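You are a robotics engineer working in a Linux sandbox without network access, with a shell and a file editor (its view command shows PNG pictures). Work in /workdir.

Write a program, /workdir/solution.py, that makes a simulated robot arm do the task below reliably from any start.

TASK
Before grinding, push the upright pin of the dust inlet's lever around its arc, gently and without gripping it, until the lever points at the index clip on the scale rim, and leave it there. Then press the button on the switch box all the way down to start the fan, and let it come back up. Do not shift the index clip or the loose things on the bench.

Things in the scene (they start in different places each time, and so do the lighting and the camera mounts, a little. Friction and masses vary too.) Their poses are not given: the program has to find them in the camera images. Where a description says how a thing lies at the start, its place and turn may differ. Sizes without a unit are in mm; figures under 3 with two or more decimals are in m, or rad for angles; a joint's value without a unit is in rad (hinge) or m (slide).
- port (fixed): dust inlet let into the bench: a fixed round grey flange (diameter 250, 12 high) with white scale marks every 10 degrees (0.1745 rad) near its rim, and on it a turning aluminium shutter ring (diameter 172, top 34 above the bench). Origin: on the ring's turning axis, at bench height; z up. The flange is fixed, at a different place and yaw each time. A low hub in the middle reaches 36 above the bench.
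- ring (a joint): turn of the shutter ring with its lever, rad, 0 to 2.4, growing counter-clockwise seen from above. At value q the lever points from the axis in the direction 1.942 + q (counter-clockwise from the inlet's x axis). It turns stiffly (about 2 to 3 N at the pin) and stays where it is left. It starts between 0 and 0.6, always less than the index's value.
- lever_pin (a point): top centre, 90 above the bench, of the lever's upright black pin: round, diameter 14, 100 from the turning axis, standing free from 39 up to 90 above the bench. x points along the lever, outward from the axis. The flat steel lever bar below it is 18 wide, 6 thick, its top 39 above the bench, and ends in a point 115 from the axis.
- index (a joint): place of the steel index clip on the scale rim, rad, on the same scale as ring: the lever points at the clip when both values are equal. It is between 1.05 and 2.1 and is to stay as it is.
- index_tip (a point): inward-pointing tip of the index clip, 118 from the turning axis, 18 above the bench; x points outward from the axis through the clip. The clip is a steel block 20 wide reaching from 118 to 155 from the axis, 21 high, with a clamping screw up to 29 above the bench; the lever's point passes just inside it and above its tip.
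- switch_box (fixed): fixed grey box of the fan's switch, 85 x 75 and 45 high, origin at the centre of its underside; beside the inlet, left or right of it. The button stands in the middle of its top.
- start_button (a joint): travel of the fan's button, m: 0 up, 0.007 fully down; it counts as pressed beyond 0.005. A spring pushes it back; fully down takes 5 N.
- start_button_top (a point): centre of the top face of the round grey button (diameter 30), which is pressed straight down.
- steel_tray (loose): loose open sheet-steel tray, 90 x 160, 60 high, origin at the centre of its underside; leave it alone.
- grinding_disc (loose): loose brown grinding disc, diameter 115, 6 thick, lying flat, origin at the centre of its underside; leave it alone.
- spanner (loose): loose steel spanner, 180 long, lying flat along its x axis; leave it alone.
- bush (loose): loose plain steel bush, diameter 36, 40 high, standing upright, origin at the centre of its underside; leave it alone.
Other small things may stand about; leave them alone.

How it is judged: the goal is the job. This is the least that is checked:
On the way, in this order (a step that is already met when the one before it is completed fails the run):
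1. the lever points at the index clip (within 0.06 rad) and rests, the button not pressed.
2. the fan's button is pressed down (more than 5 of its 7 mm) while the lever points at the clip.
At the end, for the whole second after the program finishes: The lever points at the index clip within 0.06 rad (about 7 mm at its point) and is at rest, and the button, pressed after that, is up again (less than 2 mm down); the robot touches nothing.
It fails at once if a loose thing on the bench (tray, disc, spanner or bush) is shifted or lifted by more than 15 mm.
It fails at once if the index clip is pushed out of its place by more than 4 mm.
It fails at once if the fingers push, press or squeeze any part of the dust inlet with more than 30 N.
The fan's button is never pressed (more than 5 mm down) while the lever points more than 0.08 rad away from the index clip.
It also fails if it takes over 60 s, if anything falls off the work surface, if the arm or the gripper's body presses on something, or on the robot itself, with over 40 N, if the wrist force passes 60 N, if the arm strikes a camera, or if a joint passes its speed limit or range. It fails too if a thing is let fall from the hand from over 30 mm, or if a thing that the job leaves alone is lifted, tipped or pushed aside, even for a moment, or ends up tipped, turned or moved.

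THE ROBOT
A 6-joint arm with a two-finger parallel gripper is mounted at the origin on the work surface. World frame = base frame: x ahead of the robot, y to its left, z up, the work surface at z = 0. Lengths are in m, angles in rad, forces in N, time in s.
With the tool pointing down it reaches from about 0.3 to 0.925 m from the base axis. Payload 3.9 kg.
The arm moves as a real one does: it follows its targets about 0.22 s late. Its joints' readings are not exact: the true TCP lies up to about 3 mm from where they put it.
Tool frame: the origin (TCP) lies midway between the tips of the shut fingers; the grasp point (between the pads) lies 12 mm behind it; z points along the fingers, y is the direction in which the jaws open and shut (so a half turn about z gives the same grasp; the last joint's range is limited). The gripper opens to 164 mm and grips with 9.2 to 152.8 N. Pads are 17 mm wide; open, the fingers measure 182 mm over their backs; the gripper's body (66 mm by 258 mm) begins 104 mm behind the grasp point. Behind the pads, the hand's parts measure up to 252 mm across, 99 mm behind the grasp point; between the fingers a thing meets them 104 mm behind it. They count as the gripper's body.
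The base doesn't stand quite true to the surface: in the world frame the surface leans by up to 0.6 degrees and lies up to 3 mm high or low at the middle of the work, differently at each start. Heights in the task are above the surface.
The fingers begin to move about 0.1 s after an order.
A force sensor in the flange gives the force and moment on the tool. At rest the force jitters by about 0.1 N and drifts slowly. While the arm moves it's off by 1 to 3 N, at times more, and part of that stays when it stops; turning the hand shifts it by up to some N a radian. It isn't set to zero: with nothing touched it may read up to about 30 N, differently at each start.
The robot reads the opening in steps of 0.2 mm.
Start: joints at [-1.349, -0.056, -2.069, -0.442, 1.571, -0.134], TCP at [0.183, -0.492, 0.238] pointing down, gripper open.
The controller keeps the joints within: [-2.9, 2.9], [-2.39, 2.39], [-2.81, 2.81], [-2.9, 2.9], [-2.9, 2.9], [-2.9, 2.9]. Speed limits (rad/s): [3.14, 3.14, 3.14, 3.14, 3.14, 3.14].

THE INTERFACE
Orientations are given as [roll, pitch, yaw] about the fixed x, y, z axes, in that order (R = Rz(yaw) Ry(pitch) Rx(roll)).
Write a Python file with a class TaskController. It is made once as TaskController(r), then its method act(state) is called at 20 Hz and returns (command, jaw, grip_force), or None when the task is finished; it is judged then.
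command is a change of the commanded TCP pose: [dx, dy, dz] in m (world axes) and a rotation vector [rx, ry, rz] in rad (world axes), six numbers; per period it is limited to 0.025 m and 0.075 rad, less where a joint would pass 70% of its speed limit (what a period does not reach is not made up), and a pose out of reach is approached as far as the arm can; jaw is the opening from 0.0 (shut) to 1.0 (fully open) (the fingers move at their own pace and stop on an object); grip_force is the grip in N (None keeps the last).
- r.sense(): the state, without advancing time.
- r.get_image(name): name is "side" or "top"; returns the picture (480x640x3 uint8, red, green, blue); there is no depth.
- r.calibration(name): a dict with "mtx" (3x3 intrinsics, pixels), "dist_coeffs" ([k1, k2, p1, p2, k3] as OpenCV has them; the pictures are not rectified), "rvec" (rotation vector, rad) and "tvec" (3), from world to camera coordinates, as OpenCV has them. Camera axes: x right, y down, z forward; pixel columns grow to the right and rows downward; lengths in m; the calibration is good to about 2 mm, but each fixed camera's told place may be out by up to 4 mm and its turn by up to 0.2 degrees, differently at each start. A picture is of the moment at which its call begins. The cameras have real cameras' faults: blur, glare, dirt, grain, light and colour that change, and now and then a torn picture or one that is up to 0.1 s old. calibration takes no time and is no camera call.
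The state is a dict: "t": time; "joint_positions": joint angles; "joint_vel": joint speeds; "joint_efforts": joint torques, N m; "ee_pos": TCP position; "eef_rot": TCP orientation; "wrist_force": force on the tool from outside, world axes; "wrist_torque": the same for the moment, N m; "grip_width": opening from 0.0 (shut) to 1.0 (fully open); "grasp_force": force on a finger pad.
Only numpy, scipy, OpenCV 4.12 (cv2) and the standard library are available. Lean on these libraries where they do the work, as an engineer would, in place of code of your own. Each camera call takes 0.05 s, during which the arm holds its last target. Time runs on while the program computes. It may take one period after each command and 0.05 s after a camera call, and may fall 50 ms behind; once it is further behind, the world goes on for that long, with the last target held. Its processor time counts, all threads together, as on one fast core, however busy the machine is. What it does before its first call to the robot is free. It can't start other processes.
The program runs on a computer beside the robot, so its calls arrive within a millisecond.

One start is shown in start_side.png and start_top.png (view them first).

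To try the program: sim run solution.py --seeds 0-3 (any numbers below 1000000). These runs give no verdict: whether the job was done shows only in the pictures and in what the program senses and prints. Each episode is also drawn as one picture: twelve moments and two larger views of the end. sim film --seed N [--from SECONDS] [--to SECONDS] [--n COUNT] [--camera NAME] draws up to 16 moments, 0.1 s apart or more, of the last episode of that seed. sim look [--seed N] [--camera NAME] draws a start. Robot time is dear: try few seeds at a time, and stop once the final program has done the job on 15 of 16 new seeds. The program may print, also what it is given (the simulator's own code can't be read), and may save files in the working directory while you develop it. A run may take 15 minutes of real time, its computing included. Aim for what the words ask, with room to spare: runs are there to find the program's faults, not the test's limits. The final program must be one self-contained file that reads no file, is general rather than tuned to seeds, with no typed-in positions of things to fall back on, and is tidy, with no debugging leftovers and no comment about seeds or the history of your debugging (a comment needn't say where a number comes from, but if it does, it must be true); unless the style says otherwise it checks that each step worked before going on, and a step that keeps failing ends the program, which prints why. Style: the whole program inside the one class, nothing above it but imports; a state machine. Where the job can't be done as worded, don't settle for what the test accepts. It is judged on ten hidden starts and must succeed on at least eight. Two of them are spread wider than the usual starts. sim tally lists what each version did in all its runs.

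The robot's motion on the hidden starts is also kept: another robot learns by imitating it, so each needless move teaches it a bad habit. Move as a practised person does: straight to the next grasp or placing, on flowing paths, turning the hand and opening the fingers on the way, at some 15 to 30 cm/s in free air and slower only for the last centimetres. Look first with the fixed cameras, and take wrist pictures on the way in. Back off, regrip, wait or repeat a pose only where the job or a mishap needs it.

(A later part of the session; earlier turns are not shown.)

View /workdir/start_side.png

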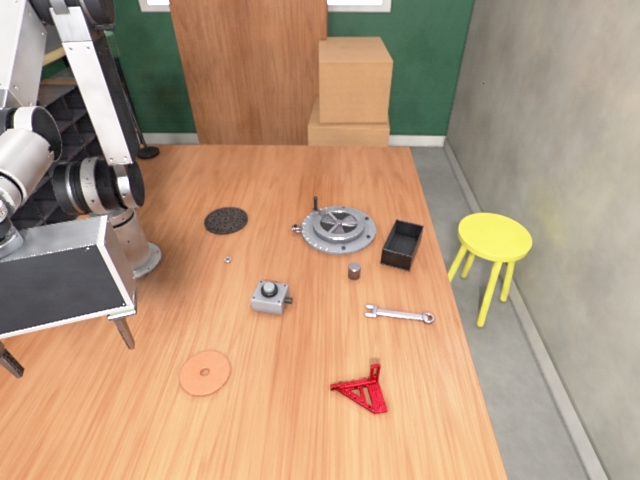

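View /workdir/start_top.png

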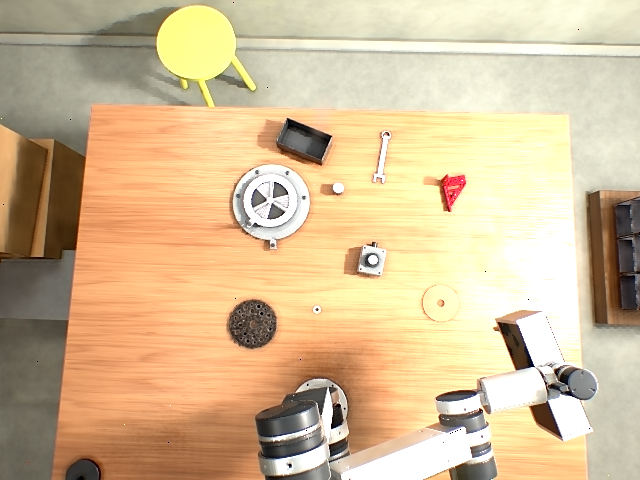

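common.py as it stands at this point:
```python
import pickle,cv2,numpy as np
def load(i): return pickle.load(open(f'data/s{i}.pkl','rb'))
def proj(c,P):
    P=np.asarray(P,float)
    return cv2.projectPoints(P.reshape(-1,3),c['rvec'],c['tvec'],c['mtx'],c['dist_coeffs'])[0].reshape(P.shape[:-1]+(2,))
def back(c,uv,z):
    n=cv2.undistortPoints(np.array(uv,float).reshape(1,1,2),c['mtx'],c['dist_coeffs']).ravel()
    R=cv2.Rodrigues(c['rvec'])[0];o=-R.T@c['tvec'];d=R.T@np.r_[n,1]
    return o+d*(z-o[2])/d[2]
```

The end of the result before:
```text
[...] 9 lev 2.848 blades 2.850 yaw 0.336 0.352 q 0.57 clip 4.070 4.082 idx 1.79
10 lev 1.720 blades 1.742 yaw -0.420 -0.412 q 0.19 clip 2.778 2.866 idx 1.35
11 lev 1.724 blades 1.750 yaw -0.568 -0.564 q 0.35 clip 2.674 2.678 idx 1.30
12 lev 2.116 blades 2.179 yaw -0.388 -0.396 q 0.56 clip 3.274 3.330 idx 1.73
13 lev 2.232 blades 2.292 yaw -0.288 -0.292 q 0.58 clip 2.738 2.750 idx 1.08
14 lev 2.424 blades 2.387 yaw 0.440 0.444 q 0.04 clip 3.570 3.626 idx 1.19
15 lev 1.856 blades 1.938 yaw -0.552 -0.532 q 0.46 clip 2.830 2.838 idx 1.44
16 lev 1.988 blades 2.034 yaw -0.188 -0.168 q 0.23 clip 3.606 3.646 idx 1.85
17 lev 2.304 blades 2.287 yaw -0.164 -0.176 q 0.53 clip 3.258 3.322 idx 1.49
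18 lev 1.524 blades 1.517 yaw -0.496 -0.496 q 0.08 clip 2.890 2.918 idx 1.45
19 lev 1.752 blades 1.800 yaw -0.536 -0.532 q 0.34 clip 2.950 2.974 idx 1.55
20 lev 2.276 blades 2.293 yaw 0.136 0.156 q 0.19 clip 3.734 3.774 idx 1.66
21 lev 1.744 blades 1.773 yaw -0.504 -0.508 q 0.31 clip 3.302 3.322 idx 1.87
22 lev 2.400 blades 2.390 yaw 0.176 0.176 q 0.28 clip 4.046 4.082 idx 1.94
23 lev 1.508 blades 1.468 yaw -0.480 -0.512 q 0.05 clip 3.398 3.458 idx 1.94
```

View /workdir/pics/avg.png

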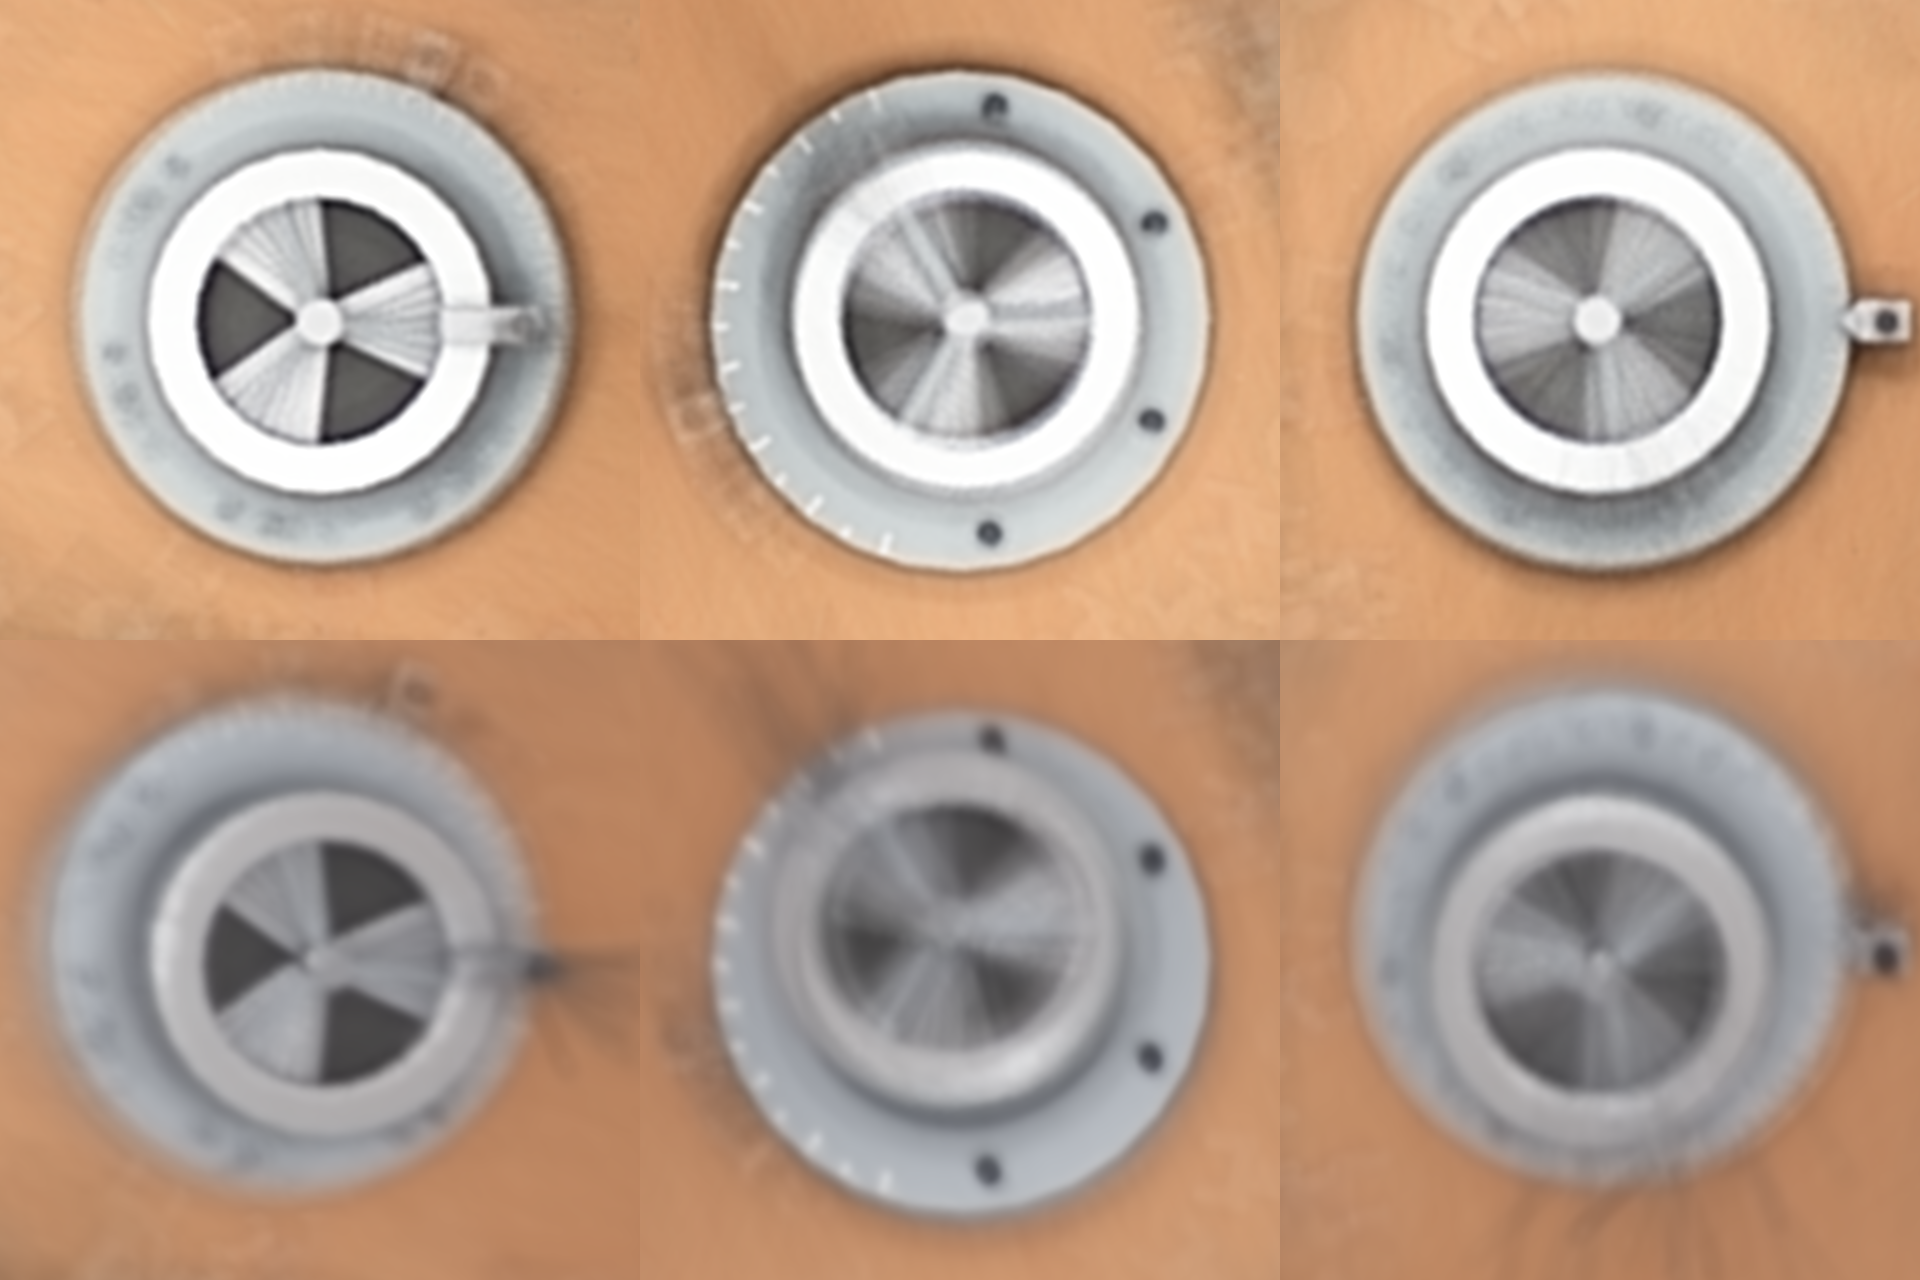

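```bash
cd /workdir; cat > vis.py <<'E'
import cv2
import numpy as np
from scipy.optimize import minimize
from scipy.special import expit


class TaskController:
    # Dust inlet (m, rad).
    FLANGE_R, FLANGE_Z = 0.125, 0.012
    RING_R, RING_Z, BORE_R = 0.086, 0.034, 0.062
    BLADE_Z, BLADE_HALF_ANGLE = 0.030, np.pi / 6
    SPOKE_Z, SPOKE_HALF_WIDTH = 0.033, 0.005
    BOLT_R, BOLT_ANGLES = 0.108, np.radians([-81, -27, 27, 81])
    SCALE_ZERO = 1.942
    PIN_R = 0.100
    SCREW_R, SCREW_Z = 0.143, {"top": 0.028, "side": 0.024}
    THIRD = 2 * np.pi / 3
    # Switch box.
    BOX_HALF, LID_Z = np.array([0.0425, 0.0375]), 0.045
    COLLAR_R, COLLAR_Z = 0.023, 0.055
    BUTTON_R, BUTTON_Z, BUTTON_TRAVEL = 0.015, 0.070, 0.007
    # The part of the bench that is searched: lower corner, size and cell.
    AREA_LOW, AREA_SIZE, CELL = np.array([0.25, -0.55]), np.array([0.7, 1.1]), 0.003

    def __init__(self, r):
        self.r = r
        self.cams = {name: self.make_camera(r.calibration(name)) for name in ("top", "side")}

    # ------------------------------------------------------------ geometry

    @staticmethod
    def unit(angle):
        return np.stack([np.cos(angle), np.sin(angle)], -1)

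    @classmethod
    def circle(cls, radius, count):
        return radius * cls.unit(np.arange(count) * 2 * np.pi / count)

    @classmethod
    def turned(cls, points, angles):
        """The plane points (n, 2) turned by each of the angles: (..., n, 2)."""
        angles = np.asarray(angles, float)[..., None]
        points = np.asarray(points, float)
        return cls.unit(angles) * points[:, :1] + cls.unit(angles + np.pi / 2) * points[:, 1:]

    # ------------------------------------------------------------- cameras

    @staticmethod
    def make_camera(cal):
        rot, shift = cv2.Rodrigues(np.asarray(cal["rvec"], float))[0], np.ravel(cal["tvec"])
        mtx = np.asarray(cal["mtx"], float)
        maps = cv2.initUndistortRectifyMap(mtx, np.asarray(cal["dist_coeffs"], float), None, mtx,
                                           (640, 480), cv2.CV_32FC1)
        return {"matrix": mtx @ np.c_[rot, shift], "eye": -rot.T @ shift, "maps": maps}

    def picture(self, name, count=1):
        """An undistorted picture; of several, the median, which drops grain and torn frames."""
        shots = [self.r.get_image(name) for _ in range(count)]
        image = shots[0]
        if count == 3:
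            low, high = cv2.min(*shots[:2]), cv2.max(*shots[:2])
            image = cv2.max(low, cv2.min(high, shots[2]))
        return cv2.remap(image, *self.cams[name]["maps"], cv2.INTER_CUBIC).astype(np.float32)

    @staticmethod
    def grey(image):
        return cv2.transform(image, np.full((1, 3), 1 / 3))

    def homography(self, name, z):
        """From the level plane at height z to the picture."""
        m = self.cams[name]["matrix"]
        return np.c_[m[:, :2], m[:, 2] * z + m[:, 3]]

    def project(self, name, xy, z):
        m = self.cams[name]["matrix"]
        uvw = xy @ m[:, :2].T + np.asarray(z)[..., None] * m[:, 2] + m[:, 3]
        return uvw[..., :2] / uvw[..., 2:]

    def sample(self, name, image, xy, z):
        """The picture's values at the world points (xy, z)."""
        uv = self.project(name, xy, z).astype(np.float32)
        values = cv2.remap(image, uv.reshape(-1, uv.shape[-2], 2), None, cv2.INTER_CUBIC,
                           borderMode=cv2.BORDER_REPLICATE)
        return values.reshape(uv.shape[:-1] + image.shape[2:])

    def to_plane(self, name, pixels, z):
        return cv2.perspectiveTransform(pixels[None].astype(float),
                                        np.linalg.inv(self.homography(name, z)))[0]

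    def pixels_in_disc(self, name, centre, radius, z):
        outline = self.project(name, centre + self.circle(radius, 16), z)
        low = np.clip(np.floor(outline.min(0)), 0, [638, 478]).astype(int)
        high = np.clip(np.ceil(outline.max(0)), 1, [639, 479]).astype(int)
        pixels = np.mgrid[low[0]:high[0] + 1, low[1]:high[1] + 1].reshape(2, -1).T
        return pixels[np.linalg.norm(self.to_plane(name, pixels, z) - centre, axis=1) < radius]

    def plan_view(self, name, image, z):
        """The searched area as seen from straight above, for things at height z."""
        cells = np.array([[self.CELL, 0, self.AREA_LOW[0]], [0, self.CELL, self.AREA_LOW[1]], [0, 0, 1]])
        size = tuple(int(n) for n in self.AREA_SIZE / self.CELL)
        return cv2.warpPerspective(image, self.homography(name, z) @ cells, size,
                                   flags=cv2.INTER_LINEAR | cv2.WARP_INVERSE_MAP,
                                   borderMode=cv2.BORDER_REPLICATE)

    def kernel_grid(self, radius):
        """Distance and direction of the cells of a plan-view filter from its middle."""
        steps = self.CELL * np.arange(-int(radius / self.CELL), int(radius / self.CELL) + 1)
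        x, y = np.meshgrid(steps, steps)
        return np.hypot(x, y), np.arctan2(y, x)

    @staticmethod
    def correlate(plan, mask, patterns):
        """Normalised correlation of the plan view with each pattern, within the mask."""
        weights = (mask / mask.sum()).astype(np.float32)
        spread = cv2.filter2D(plan * plan, -1, weights) - cv2.filter2D(plan, -1, weights) ** 2
        scores = []
        for pattern in patterns:
            pattern = pattern - (pattern * weights).sum()
            kernel = pattern * weights / np.sqrt((pattern ** 2 * weights).sum())
            scores.append(cv2.filter2D(plan, -1, kernel.astype(np.float32)) / np.sqrt(np.abs(spread) + 25))
        return scores

    def best_cell(self, score, near=None, within=0.02):
        """World xy and value of the highest score, anywhere or close to a given place."""
        if near is not None:
            middle = np.round((near - self.AREA_LOW) / self.CELL).astype(int)
            mask = cv2.circle(np.zeros(score.shape, np.uint8), tuple(middle.tolist()), int(within / self.CELL), 1, -1)
            score = np.where(mask > 0, score, -1)
        _, value, _, cell = cv2.minMaxLoc(score)
        return self.AREA_LOW + self.CELL * np.array(cell), value

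    def match_both(self, scores):
        """The place where both cameras' scores are high, per camera, and its mean score."""
        slack = np.ones((9, 7), np.uint8)
        place, value = self.best_cell(scores["top"] + cv2.dilate(scores["side"], slack))
        return {"top": place, "side": self.best_cell(scores["side"], place)[0]}, value / 2

    @staticmethod
    def refine(cost, start):
        simplex = start + np.array([[0, 0], [0.003, 0], [0, 0.003]])
        return minimize(cost, start, method="Nelder-Mead",
                        options={"initial_simplex": simplex, "xatol": 1e-4, "fatol": np.inf}).x

    @staticmethod
    def fuse(places):
        """One xy from both cameras'; the side camera looks along y and judges it less well."""
        return places["top"] + np.array([0.5, 0.25]) * (places["side"] - places["top"])

    # ----------------------------------------------------- finding the inlet

    def find_inlet(self, images):
        """The inlet's axis per camera: the three-bladed shutter, then the circles around it."""
        distance, direction = self.kernel_grid(0.06)
        mask = (distance > 0.018) & (distance < 0.058)
        scores = {name: np.hypot(*self.correlate(self.plan_view(name, self.grey(image), self.BLADE_Z), mask,
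                                                 [np.cos(3 * direction), np.sin(3 * direction)]))
                  for name, image in images.items()}
        places, score = self.match_both(scores)
        return {name: self.fit_circles(name, images[name], places[name]) for name in images}, score

    def fit_circles(self, name, image, start):
        normals = self.circle(1.0, 90)
        facing = normals @ (self.cams[name]["eye"][:2] - start) > 0
        edges = np.array([self.FLANGE_R, self.RING_R, self.BORE_R])[:, None, None]
        heights = np.stack([np.where(facing, 0.0, self.FLANGE_Z), *np.full((2, 90), self.RING_Z)])
        probes = np.stack([(edges - 0.002) * normals, (edges + 0.002) * normals])

        def cost(centre):
            inside, outside = self.sample(name, image, centre + probes, heights)
            return -np.sqrt(np.linalg.norm(inside - outside, axis=-1) + 5).mean()

        starts = start + 0.003 * np.mgrid[-1:2, -2:3].reshape(2, -1).T
        return self.refine(cost, min(starts, key=cost))

    def dark_spot(self, name, shade, radius, z, angles):
        """How much darker than its rim a small head is, at each angle around the axis."""
        core, rim = (self.sample(name, shade, self.axis_seen[name] + self.turned(points + [radius, 0], angles), z)
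                     for points in (self.circle(0.0025, 8), self.circle(0.008, 12)))
        return rim.mean(-1) - core.mean(-1)

    def pin_score(self, shade, angles):
        """How well a dark upright bar shows in the side picture with the lever at each angle."""
        foot = self.axis_seen["side"] + self.PIN_R * self.unit(angles)
        left, middle, right = (self.sample("side", shade, foot[:, None] + [shift, 0], np.linspace(0.045, 0.085, 9))
                               for shift in (-0.012, 0, 0.012))
        return (np.minimum(left, right) - middle).mean(-1)

    def find_angles(self, images):
        """World directions of the inlet's x axis, the lever and the clip, and the weakest evidence."""
        shades = {name: np.log(self.grey(image) + 20) for name, image in images.items()}
        step = 0.01
        angles = np.arange(0, 2 * np.pi, step)
        cells = np.arange(len(angles))

        def ahead(score, offsets):
            return score[(cells[:, None] + np.round(np.asarray(offsets) / step).astype(int)) % len(cells)]

        heads = sum(self.dark_spot(name, shades[name], self.BOLT_R, 0.014, angles) for name in shades)
        bolts = ahead(heads, self.BOLT_ANGLES).mean(1)
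        screw = {name: self.dark_spot(name, shades[name], self.SCREW_R, self.SCREW_Z[name], angles) for name in shades}
        block = sum(self.block_score(name, images[name], angles) for name in images)
        blades = self.sample("top", shades["top"], self.axis_seen["top"] + self.turned([[0.035, 0], [0.05, 0]], angles),
                             self.BLADE_Z).mean(-1)
        phase = np.angle(np.sum(blades * np.exp(3j * angles)))
        pin = self.pin_score(shades["side"], angles)

        lever_range = self.SCALE_ZERO + np.arange(-0.15, 0.75, step)
        clip_range = self.SCALE_ZERO + np.arange(0.9, 2.25, step)
        levers = ahead(pin + 0.5 * np.cos(3 * angles - phase), lever_range)
        clips = ahead(screw["top"] + screw["side"] + block, clip_range)
        best = np.argmax(2 * bolts + levers.max(1) + clips.max(1))
        yaw = (angles[best] + np.pi) % (2 * np.pi) - np.pi
        lever = yaw + lever_range[levers[best].argmax()]
        clip = yaw + clip_range[clips[best].argmax()]
        self.dbg = (bolts[best], pin[int(lever / step)], clips[best].max(), np.sort(np.where(abs(yaw + clip_range - clip) > .12, clips[best], 0))[-1])

        near = clip + np.arange(-0.06, 0.06, 0.002)
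        seen, weights = [], []
        for name, trust in (("top", 4.0), ("side", 1.0)):
            score = self.dark_spot(name, shades[name], self.SCREW_R, self.SCREW_Z[name], near)
            seen.append(np.average(near, weights=np.maximum(score - 0.6 * score.max(), 1e-9)))
            weights.append(trust * np.clip(score.max(), 0.01, 0.4) ** 2)
        self.dbg2 = seen, weights
        return yaw, lever, np.average(seen, weights=weights)

    def block_score(self, name, image, angles):
        """How much the colour of the bench just outside the flange gives way to steel at each angle."""
        probes = self.axis_seen[name] + self.turned([[r, t] for r in (0.134, 0.143, 0.151) for t in (-0.006, 0.006)], angles)
        colour = self.sample(name, image, probes, 0.018).mean(1)
        warmth = (colour[:, 0] - colour[:, 2]) / (colour.sum(1) + 30)
        around = (np.roll(warmth, 20) + np.roll(warmth, -20)) / 2
        return np.clip((around - warmth) / max(np.median(warmth), 0.05), 0, 1) / 2

    # --------------------------------------------------- reading the shutter

    def read_blades(self, name, image, guess):
        """The lever's direction by each blade that shows clearly: rows of (angle, misfit)."""
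        axis = self.axis_seen[name]
        pixels = self.pixels_in_disc(name, axis, self.BORE_R - 0.005, self.RING_Z)
        offset = self.to_plane(name, pixels, self.BLADE_Z) - axis
        radius, direction = np.hypot(*offset.T), np.arctan2(offset[:, 1], offset[:, 0])
        on_spokes = self.to_plane(name, pixels, self.SPOKE_Z) - axis
        spokes = self.inlet_yaw + self.THIRD * np.arange(3)
        covered = (on_spokes @ self.unit(spokes).T > 0) & \
                  (np.abs(on_spokes @ self.unit(spokes + np.pi / 2).T) < self.SPOKE_HALF_WIDTH + 0.002)
        usable = (radius > 0.022) & ~covered.any(1)
        values = image[pixels[:, 1], pixels[:, 0]].mean(1)
        shifts = np.arange(-0.2, 0.2, 0.004)
        readings = []
        for blade in guess + self.THIRD * np.arange(3):
            turn = (direction - blade + np.pi) % (2 * np.pi) - np.pi
            own = usable & (np.abs(turn) < self.THIRD / 2 - 0.1)
            if own.sum() < 30:
                continue
            seen = values[own]
            middle = np.abs(turn[own]) < self.BLADE_HALF_ANGLE - 0.1
            seen = np.minimum(seen, np.median(seen[middle]))
            depth = radius[own] * (self.BLADE_HALF_ANGLE - np.abs(turn[own] - shifts[:, None]))
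            model = expit((depth + self.BLOOM) / self.SOFT)
            fit = cv2.matchTemplate(model.astype(np.float32), seen[None].astype(np.float32), cv2.TM_CCOEFF_NORMED)[:, 0]
            best = fit.argmax()
            readings.append((guess + shifts[best], 1 - fit[best] ** 2))
        return np.array(readings).reshape(-1, 2)
    BLOOM=0.0;SOFT=0.0008

    # ---------------------------------------------------- finding the button

    def find_button(self, images):
        """The button's axis per camera: a light disc in a dark collar on a grey lid."""
        distance, _ = self.kernel_grid(0.033)
        collar = (distance > self.BUTTON_R) & (distance < self.COLLAR_R)
        plan = self.plan_view("top", self.grey(images["top"]), 0.06)
        score, = self.correlate(plan, distance < 0.033, [-1.0 * collar])
        found = []
        for _ in range(4):
            place, _ = self.best_cell(score)
            cell = np.round((place - self.AREA_LOW) / self.CELL).astype(int)
            cv2.circle(score, tuple(cell.tolist()), int(0.04 / self.CELL), -1, -1)
            if np.linalg.norm(place - self.axis_seen["top"]) < self.FLANGE_R + 0.02:
                continue
            top, top_fit = self.fit_button("top", images["top"], place)
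            side, side_fit = self.fit_button("side", images["side"], top + self.axis_seen["side"] - self.axis_seen["top"])
            found.append(({"top": top, "side": side}, top_fit, side_fit))
        return found

    def fit_button(self, name, image, start):
        """Fits lid, collar and button to the picture: their axis and the correlation reached."""
        pixels = self.pixels_in_disc(name, start, 0.034, 0.055)
        values = image[pixels[:, 1], pixels[:, 0]].mean(1)
        lid, collar, button = (self.to_plane(name, pixels, z) for z in (self.LID_Z, self.COLLAR_Z, self.BUTTON_Z))

        def cylinder(centre, radius, foot, head):
            along = head - foot
            share = np.clip(np.sum((centre - foot) * along, 1) / (np.sum(along ** 2, 1) + 1e-12), 0, 1)
            return expit((radius - np.linalg.norm(foot + share[:, None] * along - centre, axis=1)) / 0.001)

        def cost(centre):
            dark = cylinder(centre, self.COLLAR_R, lid, collar)
            dark *= 1 - 0.5 * cylinder(centre, self.BUTTON_R, collar, button)
            dark *= 1 - cylinder(centre, self.BUTTON_R, button, button)
            return np.corrcoef(dark + 1e-9 * np.arange(len(dark)), values)[0, 1]

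        centre = self.refine(cost, start)
        return centre, -cost(centre)
E
cat > t1.py <<'E'
from common import *
import time,sys
from vis import TaskController as T
np.set_printoptions(precision=3,suppress=True,linewidth=220)
class R:
    def __init__(s,d):s.d=d;s.k=0
    def calibration(s,n):return s.d['cal'][n]
    def get_image(s,n):s.k+=1;return s.d[n][s.k%3]
cv2.setNumThreads(1)
for s in range(24):
    c=T(R(load(s)));t=time.time();im={n:c.picture(n,3) for n in c.cams};t0=time.time()
    c.axis_seen,sc=c.find_inlet(im);t1=time.time()
    c.inlet_yaw,lev,clip=c.find_angles(im);t2=time.time()
    b={n:c.read_blades(n,im[n],lev) for n in im};t3=time.time()
    f=c.find_button(im);t4=time.time()
    print(s,round(sc,2),(c.axis_seen['top']-c.axis_seen['side'])*1e3,np.array([c.inlet_yaw,lev,clip]),np.array(c.dbg),round(c.dbg2[0][0]-c.dbg2[0][1],3),np.diff([t,t0,t1,t2,t3,t4]))
    print('    blades',b['top'][:,0]-lev,b['top'][:,1],b['side'][:,0]-lev,b['side'][:,1])
    print('    btn',f[0][0]['top'],((f[0][0]['top']-f[0][0]['side'])*1e3).round(1),[(round(float(x[1]),2),round(float(x[2]),2)) for x in f])
E
OPENBLAS_NUM_THREADS=1 python3 t1.py
```

```text
0 0.83 [ 6.256 -1.041] [-0.593  1.599  3.454] [0.705 0.657 2.04  0.355] 0.027 [0.039 0.112 0.017 0.032 0.063]
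    blades [ 0.    -0.004 -0.012] [0.168 0.166 0.148] [ 0.     0.036 -0.032] [0.179 0.158 0.153]
    btn [ 0.618 -0.119] [ 4.4 -0.1] [(0.84, 0.82), (0.39, 0.82)]
1 0.83 [-4.146 13.612] [0.51  2.882 4.094] [0.751 0.933 1.827 0.187] -0.013 [0.03  0.088 0.016 0.007 0.091]
    blades [0.052 0.016 0.076] [0.207 0.173 0.12 ] [0.084 0.052 0.06 ] [0.179 0.077 0.128]
    btn [0.432 0.21 ] [-5.5 10.3] [(0.87, 0.92), (0.4, 0.33), (0.57, 0.56)]
2 0.81 [2.873 1.304] [-0.503  2.019  2.997] [1.044 0.5   2.259 0.294] 0.016 [0.022 0.078 0.013 0.006 0.058]
    blades [0.028 0.    0.004] [0.12  0.105 0.072] [ 0.064  0.04  -0.02 ] [0.126 0.178 0.1  ]
    btn [ 0.64  -0.107] [ 2.5 -0.8] [(0.84, 0.86), (0.36, 0.41)]
3 0.79 [-0.131  2.577] [0.08  2.432 3.576] [1.346 0.563 2.05  0.305] -0.024 [0.023 0.08  0.015 0.009 0.055]
    blades [-0.024 -0.052 -0.032] [0.182 0.199 0.179] [-0.016 -0.024 -0.096] [0.255 0.108 0.269]
    btn [0.476 0.194] [-3.4 11.3] [(0.76, 0.82), (0.25, 0.4)]
4 0.83 [ 0.406 -2.047] [-0.513  1.749  3.012] [1.101 0.623 2.023 0.341] 0.011 [0.022 0.089 0.016 0.008 0.037]
    blades [-0.008 -0.012 -0.032] [0.168 0.186 0.164] [ 0.     0.    -0.056] [0.256 0.197 0.166]
    btn [ 0.652 -0.151] [-1.7 -3.5] [(0.83, 0.87)]
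5 0.81 [-2.181  3.827] [-0.263  2.249  2.968] [1.307 0.484 1.759 0.234] -0.011 [0.023 0.082 0.018 0.008 0.034]
    blades [-0.024 -0.008 -0.012] [0.142 0.103 0.112] [ 0.072  0.    -0.096] [0.154 0.054 0.31 ]
    btn [0.561 0.169] [ 0.9 -2.5] [(0.89, 0.86)]
6 0.84 [-3.846 -4.808] [-0.153  2.139  2.953] [0.769 0.68  2.151 0.332] 0.006 [0.022 0.078 0.014 0.006 0.068]
    blades [-0.012 -0.02  -0.024] [0.151 0.169 0.161] [-0.012 -0.012 -0.04 ] [0.155 0.147 0.227]
    btn [ 0.558 -0.142] [-1.5 -6.5] [(0.85, 0.83), (0.36, 0.68)]
7 0.85 [ 1.795 -0.616] [-0.333  1.969  3.144] [1.14  0.573 1.814 0.239] -0.003 [0.022 0.078 0.014 0.007 0.029]
    blades [-0.032 -0.056 -0.052] [0.211 0.18  0.152] [-0.036 -0.032 -0.056] [0.155 0.104 0.127]
    btn [0.431 0.269] [ 3.2 -7. ] [(0.83, 0.93)]
8 0.76 [0.571 9.067] [0.34  2.412 3.745] [0.685 0.399 2.553 0.235] 0.021 [0.024 0.081 0.015 0.006 0.063]
    blades [-0.004 -0.016 -0.04 ] [0.195 0.162 0.177] [-0.028 -0.008 -0.112] [0.362 0.141 0.3  ]
    btn [ 0.456 -0.06 ] [0.5 4.8] [(0.82, 0.87), (0.3, 0.56)]
9 0.83 [7.565 1.86 ] [0.31  2.862 4.07 ] [1.196 0.62  1.879 0.144] -0.004 [0.024 0.082 0.014 0.011 0.036]
    blades [-0.012 -0.008 -0.008] [0.14  0.147 0.132] [ 0.068  0.004 -0.008] [0.118 0.079 0.081]
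    btn [0.48  0.255] [ 9.8 -0.3] [(0.82, 0.83)]
10 0.81 [ 2.238 -7.517] [-0.423  1.729  2.87 ] [0.391 0.656 1.526 0.093] 0.027 [0.027 0.085 0.015 0.006 0.036]
    blades [-0.012 -0.02  -0.02 ] [0.148 0.148 0.131] [-0.008  0.008 -0.028] [0.188 0.158 0.184]
    btn [ 0.488 -0.273] [ 1.1 -6.3] [(0.84, 0.62)]
11 0.86 [-5.178  2.908] [-0.573  1.739  2.674] [0.577 0.526 1.822 0.189] 0.007 [0.025 0.079 0.015 0.006 0.05 ]
    blades [ 0.004 -0.004 -0.008] [0.192 0.152 0.218] [0.004 0.016 0.   ] [0.247 0.252 0.203]
    btn [ 0.437 -0.084] [-5.3 -0.2] [(0.77, 0.86), (0.4, 0.59)]
12 0.84 [ 5.382 -0.512] [-0.393  2.119  3.284] [1.371 0.536 2.268 0.189] -0.015 [0.024 0.082 0.015 0.007 0.059]
    blades [0.044 0.012 0.032] [0.09  0.086 0.1  ] [0.12  0.04  0.032] [0.153 0.101 0.112]
    btn [0.462 0.111] [ 7.3 -1.5] [(0.86, 0.86), (0.42, 0.55)]
13 0.83 [6.224 0.731] [-0.293  2.239  2.735] [1.193 0.583 1.974 0.262] 0.002 [0.024 0.084 0.019 0.007 0.033]
    blades [0.056 0.024 0.04 ] [0.139 0.056 0.102] [0.088 0.044 0.   ] [0.109 0.076 0.248]
    btn [0.58  0.201] [ 6.5 -3.7] [(0.86, 0.92)]
14 0.82 [-0.304  7.747] [0.42  2.412 3.579] [1.129 0.556 1.634 0.157] -0.03 [0.021 0.075 0.014 0.008 0.035]
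    blades [-0.008 -0.028 -0.02 ] [0.225 0.137 0.182] [-0.004 -0.008 -0.096] [0.323 0.103 0.265]
    btn [0.661 0.121] [-0.4  7.1] [(0.84, 0.92)]
15 0.78 [-1.377  7.032] [-0.553  1.879  2.824] [0.839 0.254 2.846 0.138] 0.008 [0.019 0.073 0.015 0.006 0.036]
    blades [ 0.016  0.004 -0.024] [0.174 0.089 0.15 ] [-0.016  0.06  -0.044] [0.425 0.183 0.174]
    btn [ 0.489 -0.256] [-1.6  6.9] [(0.91, 0.93)]
16 0.74 [-1.023 -3.595] [-0.193  1.999  3.607] [1.39  0.637 2.125 0.123] -0.011 [0.025 0.073 0.015 0.007 0.028]
    blades [-0.012 -0.008 -0.004] [0.221 0.233 0.197] [ 0.004  0.016 -0.064] [0.197 0.104 0.278]
    btn [0.619 0.066] [-0.5 -4.9] [(0.88, 0.91)]
17 0.8 [-3.783  6.504] [-0.173  2.309  3.255] [1.241 0.604 1.994 0.328] 0.013 [0.029 0.079 0.015 0.007 0.057]
    blades [-0.004 -0.02  -0.04 ] [0.123 0.125 0.163] [-0.012  0.    -0.052] [0.132 0.163 0.155]
    btn [ 0.462 -0.126] [-3.9  5.5] [(0.85, 0.91), (0.32, 0.34)]
18 0.85 [ 1.178 -5.04 ] [-0.513  1.529  2.888] [0.895 0.523 2.402 0.239] -0.005 [0.022 0.075 0.014 0.007 0.035]
    blades [ 0.008 -0.016 -0.016] [0.184 0.154 0.233] [-0.008  0.044 -0.044] [0.19  0.123 0.119]
    btn [0.515 0.269] [ 2.  -8.9] [(0.87, 0.91)]
19 0.83 [0.898 7.56 ] [-0.523  1.759  2.947] [0.847 0.664 2.187 0.202] -0.005 [0.023 0.081 0.015 0.008 0.032]
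    blades [-0.004 -0.024 -0.024] [0.17  0.174 0.161] [-0.02  0.   -0.02] [0.164 0.09  0.144]
    btn [0.618 0.204] [1.1 2.1] [(0.82, 0.93)]
20 0.82 [-2.068  5.947] [0.13  2.302 3.735] [0.818 0.49  1.979 0.215] -0.006 [0.025 0.088 0.016 0.006 0.066]
    blades [-0.012 -0.028 -0.032] [0.201 0.203 0.16 ] [-0.012  0.016 -0.12 ] [0.44  0.095 0.269]
    btn [ 0.653 -0.053] [-0.7 -0.3] [(0.84, 0.93), (0.26, 0.52)]
21 0.82 [ 7.12  10.922] [-0.503  1.749  3.295] [0.984 0.614 2.029 0.33 ] 0.025 [0.024 0.094 0.017 0.007 0.039]
    blades [-0.008 -0.016 -0.032] [0.183 0.141 0.124] [-0.016 -0.012 -0.028] [0.229 0.237 0.176]
    btn [ 0.477 -0.082] [6.3 5.3] [(0.89, 0.94)]
22 0.85 [ 1.47  -0.355] [0.18  2.402 4.053] [0.829 0.865 2.183 0.178] -0.018 [0.021 0.073 0.015 0.006 0.028]
    blades [-0.028 -0.04  -0.024] [0.136 0.184 0.158] [-0.028 -0.016 -0.052] [0.132 0.091 0.138]
    btn [0.444 0.184] [ 2.8 -3. ] [(0.8, 0.88)]
23 0.82 [7.503 0.991] [-0.473  1.509  3.39 ] [0.834 0.553 2.156 0.333] 0.026 [0.021 0.076 0.015 0.006 0.056]
    blades [-0.02  -0.032 -0.028] [0.126 0.14  0.123] [-0.048  0.04  -0.02 ] [0.263 0.161 0.196]
    btn [ 0.639 -0.136] [ 5.3 -3.1] [(0.86, 0.94), (0.36, 0.58)]
```

```bash
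cd /workdir; cat > t2.py <<'E'
from common import *
from vis import TaskController as T
from scipy.optimize import least_squares
from scipy.special import expit
np.set_printoptions(precision=3,suppress=True,linewidth=220)
class R:
    def __init__(s,d):s.d=d;s.k=0
    def calibration(s,n):return s.d['cal'][n]
    def get_image(s,n):s.k+=1;return s.d[n][s.k%3]
S=[]
for s in range(24):
    c=T(R(load(s)));im={n:c.picture(n,3) for n in c.cams}
    c.axis_seen,sc=c.find_inlet(im);c.inlet_yaw,lev,clip=c.find_angles(im)
    a=lev+np.arange(-.12,.12,.002);sh=np.log(c.grey(im['side'])+20)
    foot=c.axis_seen['side']+.1*c.unit(a)
    l,m,r=(c.sample('side',sh,foot[:,None]+[x,0],np.linspace(.055,.082,9)).mean(-1) for x in(-.012,0,.012))
    sc=(l+r)/2-m;lev=np.average(a,weights=np.maximum(sc-.5*sc.max(),0))
    S.append((c,im,lev))
log,ims=pickle.load(open('exp.pkl','rb'))
def model(c,n,px,th,g,yaw):
    zb,zs,ha,off,sa,sw,soft=g
    o=c.to_plane(n,px,zb/1e3)-c.axis_seen[n];r=np.hypot(*o.T);a=np.arctan2(o[:,1],o[:,0])
    t=(a[:,None]-th-c.THIRD*np.arange(3)+np.pi)%(2*np.pi)-np.pi
    B=expit((r[:,None]*1e3*(ha-abs(t))+off)/soft)
    o=c.to_plane(n,px,zs/1e3)-c.axis_seen[n];sp=yaw+sa+c.THIRD*np.arange(3)
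    Sp=expit((sw-abs(o@c.unit(sp+np.pi/2).T)*1e3)/soft)*(o@c.unit(sp).T>0)
    return np.c_[np.ones(len(r)),B*(1-Sp.sum(1))[:,None],Sp]
for n in('top','side'):
    D=[]
    for c,im,lev in S:
        px=c.pixels_in_disc(n,c.axis_seen[n],.056,.034);px=px[np.linalg.norm(c.to_plane(n,px,.034)-c.axis_seen[n],axis=1)>.02]
        v=im[n][px[:,1],px[:,0]].mean(1);D.append((px,(v-v.mean())/v.std()))
    def res(x,show=False):
        o=[]
        for i,((c,im,lev),(px,v)) in enumerate(zip(S,D)):
            A=model(c,n,px,lev+x[7+i],x[:7],c.inlet_yaw);k=np.linalg.lstsq(A,v,rcond=None)[0];o.append(v-A@k)
        return o if show else np.concatenate(o)
    f=least_squares(res,np.r_[30,33,.52,0,0,5,1,np.zeros(24)],max_nfev=12,x_scale='jac')
    print(n,f.x[:7],'\n',f.x[7:],f.x[7:].mean(),f.x[7:].std(),np.mean(f.fun**2))
    tiles=[]
    for i in(1,7,12,13,14,18):
        c,im,lev=S[i];px,v=D[i];r=res(f.x,True)[i];q=px-px.min(0);col=[]
        for w in(v,v-r,r):
            t=np.zeros((45,45));t[q[:,1],q[:,0]]=w;col.append(cv2.resize(np.clip(128+60*t,0,255).astype(np.uint8),None,fx=6,fy=6,interpolation=0))
        tiles.append(np.vstack(col))
    cv2.imwrite(f'pics/m_{n}.png',np.hstack(tiles))
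print(np.array([l-c.inlet_yaw-1.942 for c,_,l in S]))
cv2.imwrite('pics/m.png',np.vstack([cv2.imread(f'pics/m_{n}.png') for n in('top','side')]))
E
OPENBLAS_NUM_THREADS=1 python3 t2.py
```

View /workdir/pics/m.png

```text
top [27.128 27.492  0.417  5.5    0.04   7.215  0.378] 
 [ 0.006  0.028 -0.003 -0.012 -0.003  0.    -0.01  -0.019 -0.026  0.009 -0.004  0.008  0.018  0.018  0.002  0.006  0.005 -0.024  0.003 -0.008 -0.006  0.002 -0.016 -0.015] -0.0017458632596651965 0.01310282645367715 0.11840738934134963
side [28.338 34.693  0.417  6.397  0.022  4.716  1.134] 
 [ 0.     0.044  0.028 -0.03   0.005 -0.001 -0.013 -0.01  -0.048  0.025  0.002  0.034  0.043 -0.006 -0.009 -0.002 -0.01  -0.001  0.009 -0.002 -0.032  0.009 -0.016 -0.003] 0.0006205577886702623 0.0219624846630057 0.11099403123798385
[0.239 0.439 0.573 0.381 0.305 0.536 0.341 0.333 0.13  0.576 0.198 0.362 0.568 0.598 0.031 0.476 0.238 0.525 0.088 0.327 0.213 0.288 0.267 0.029]
```

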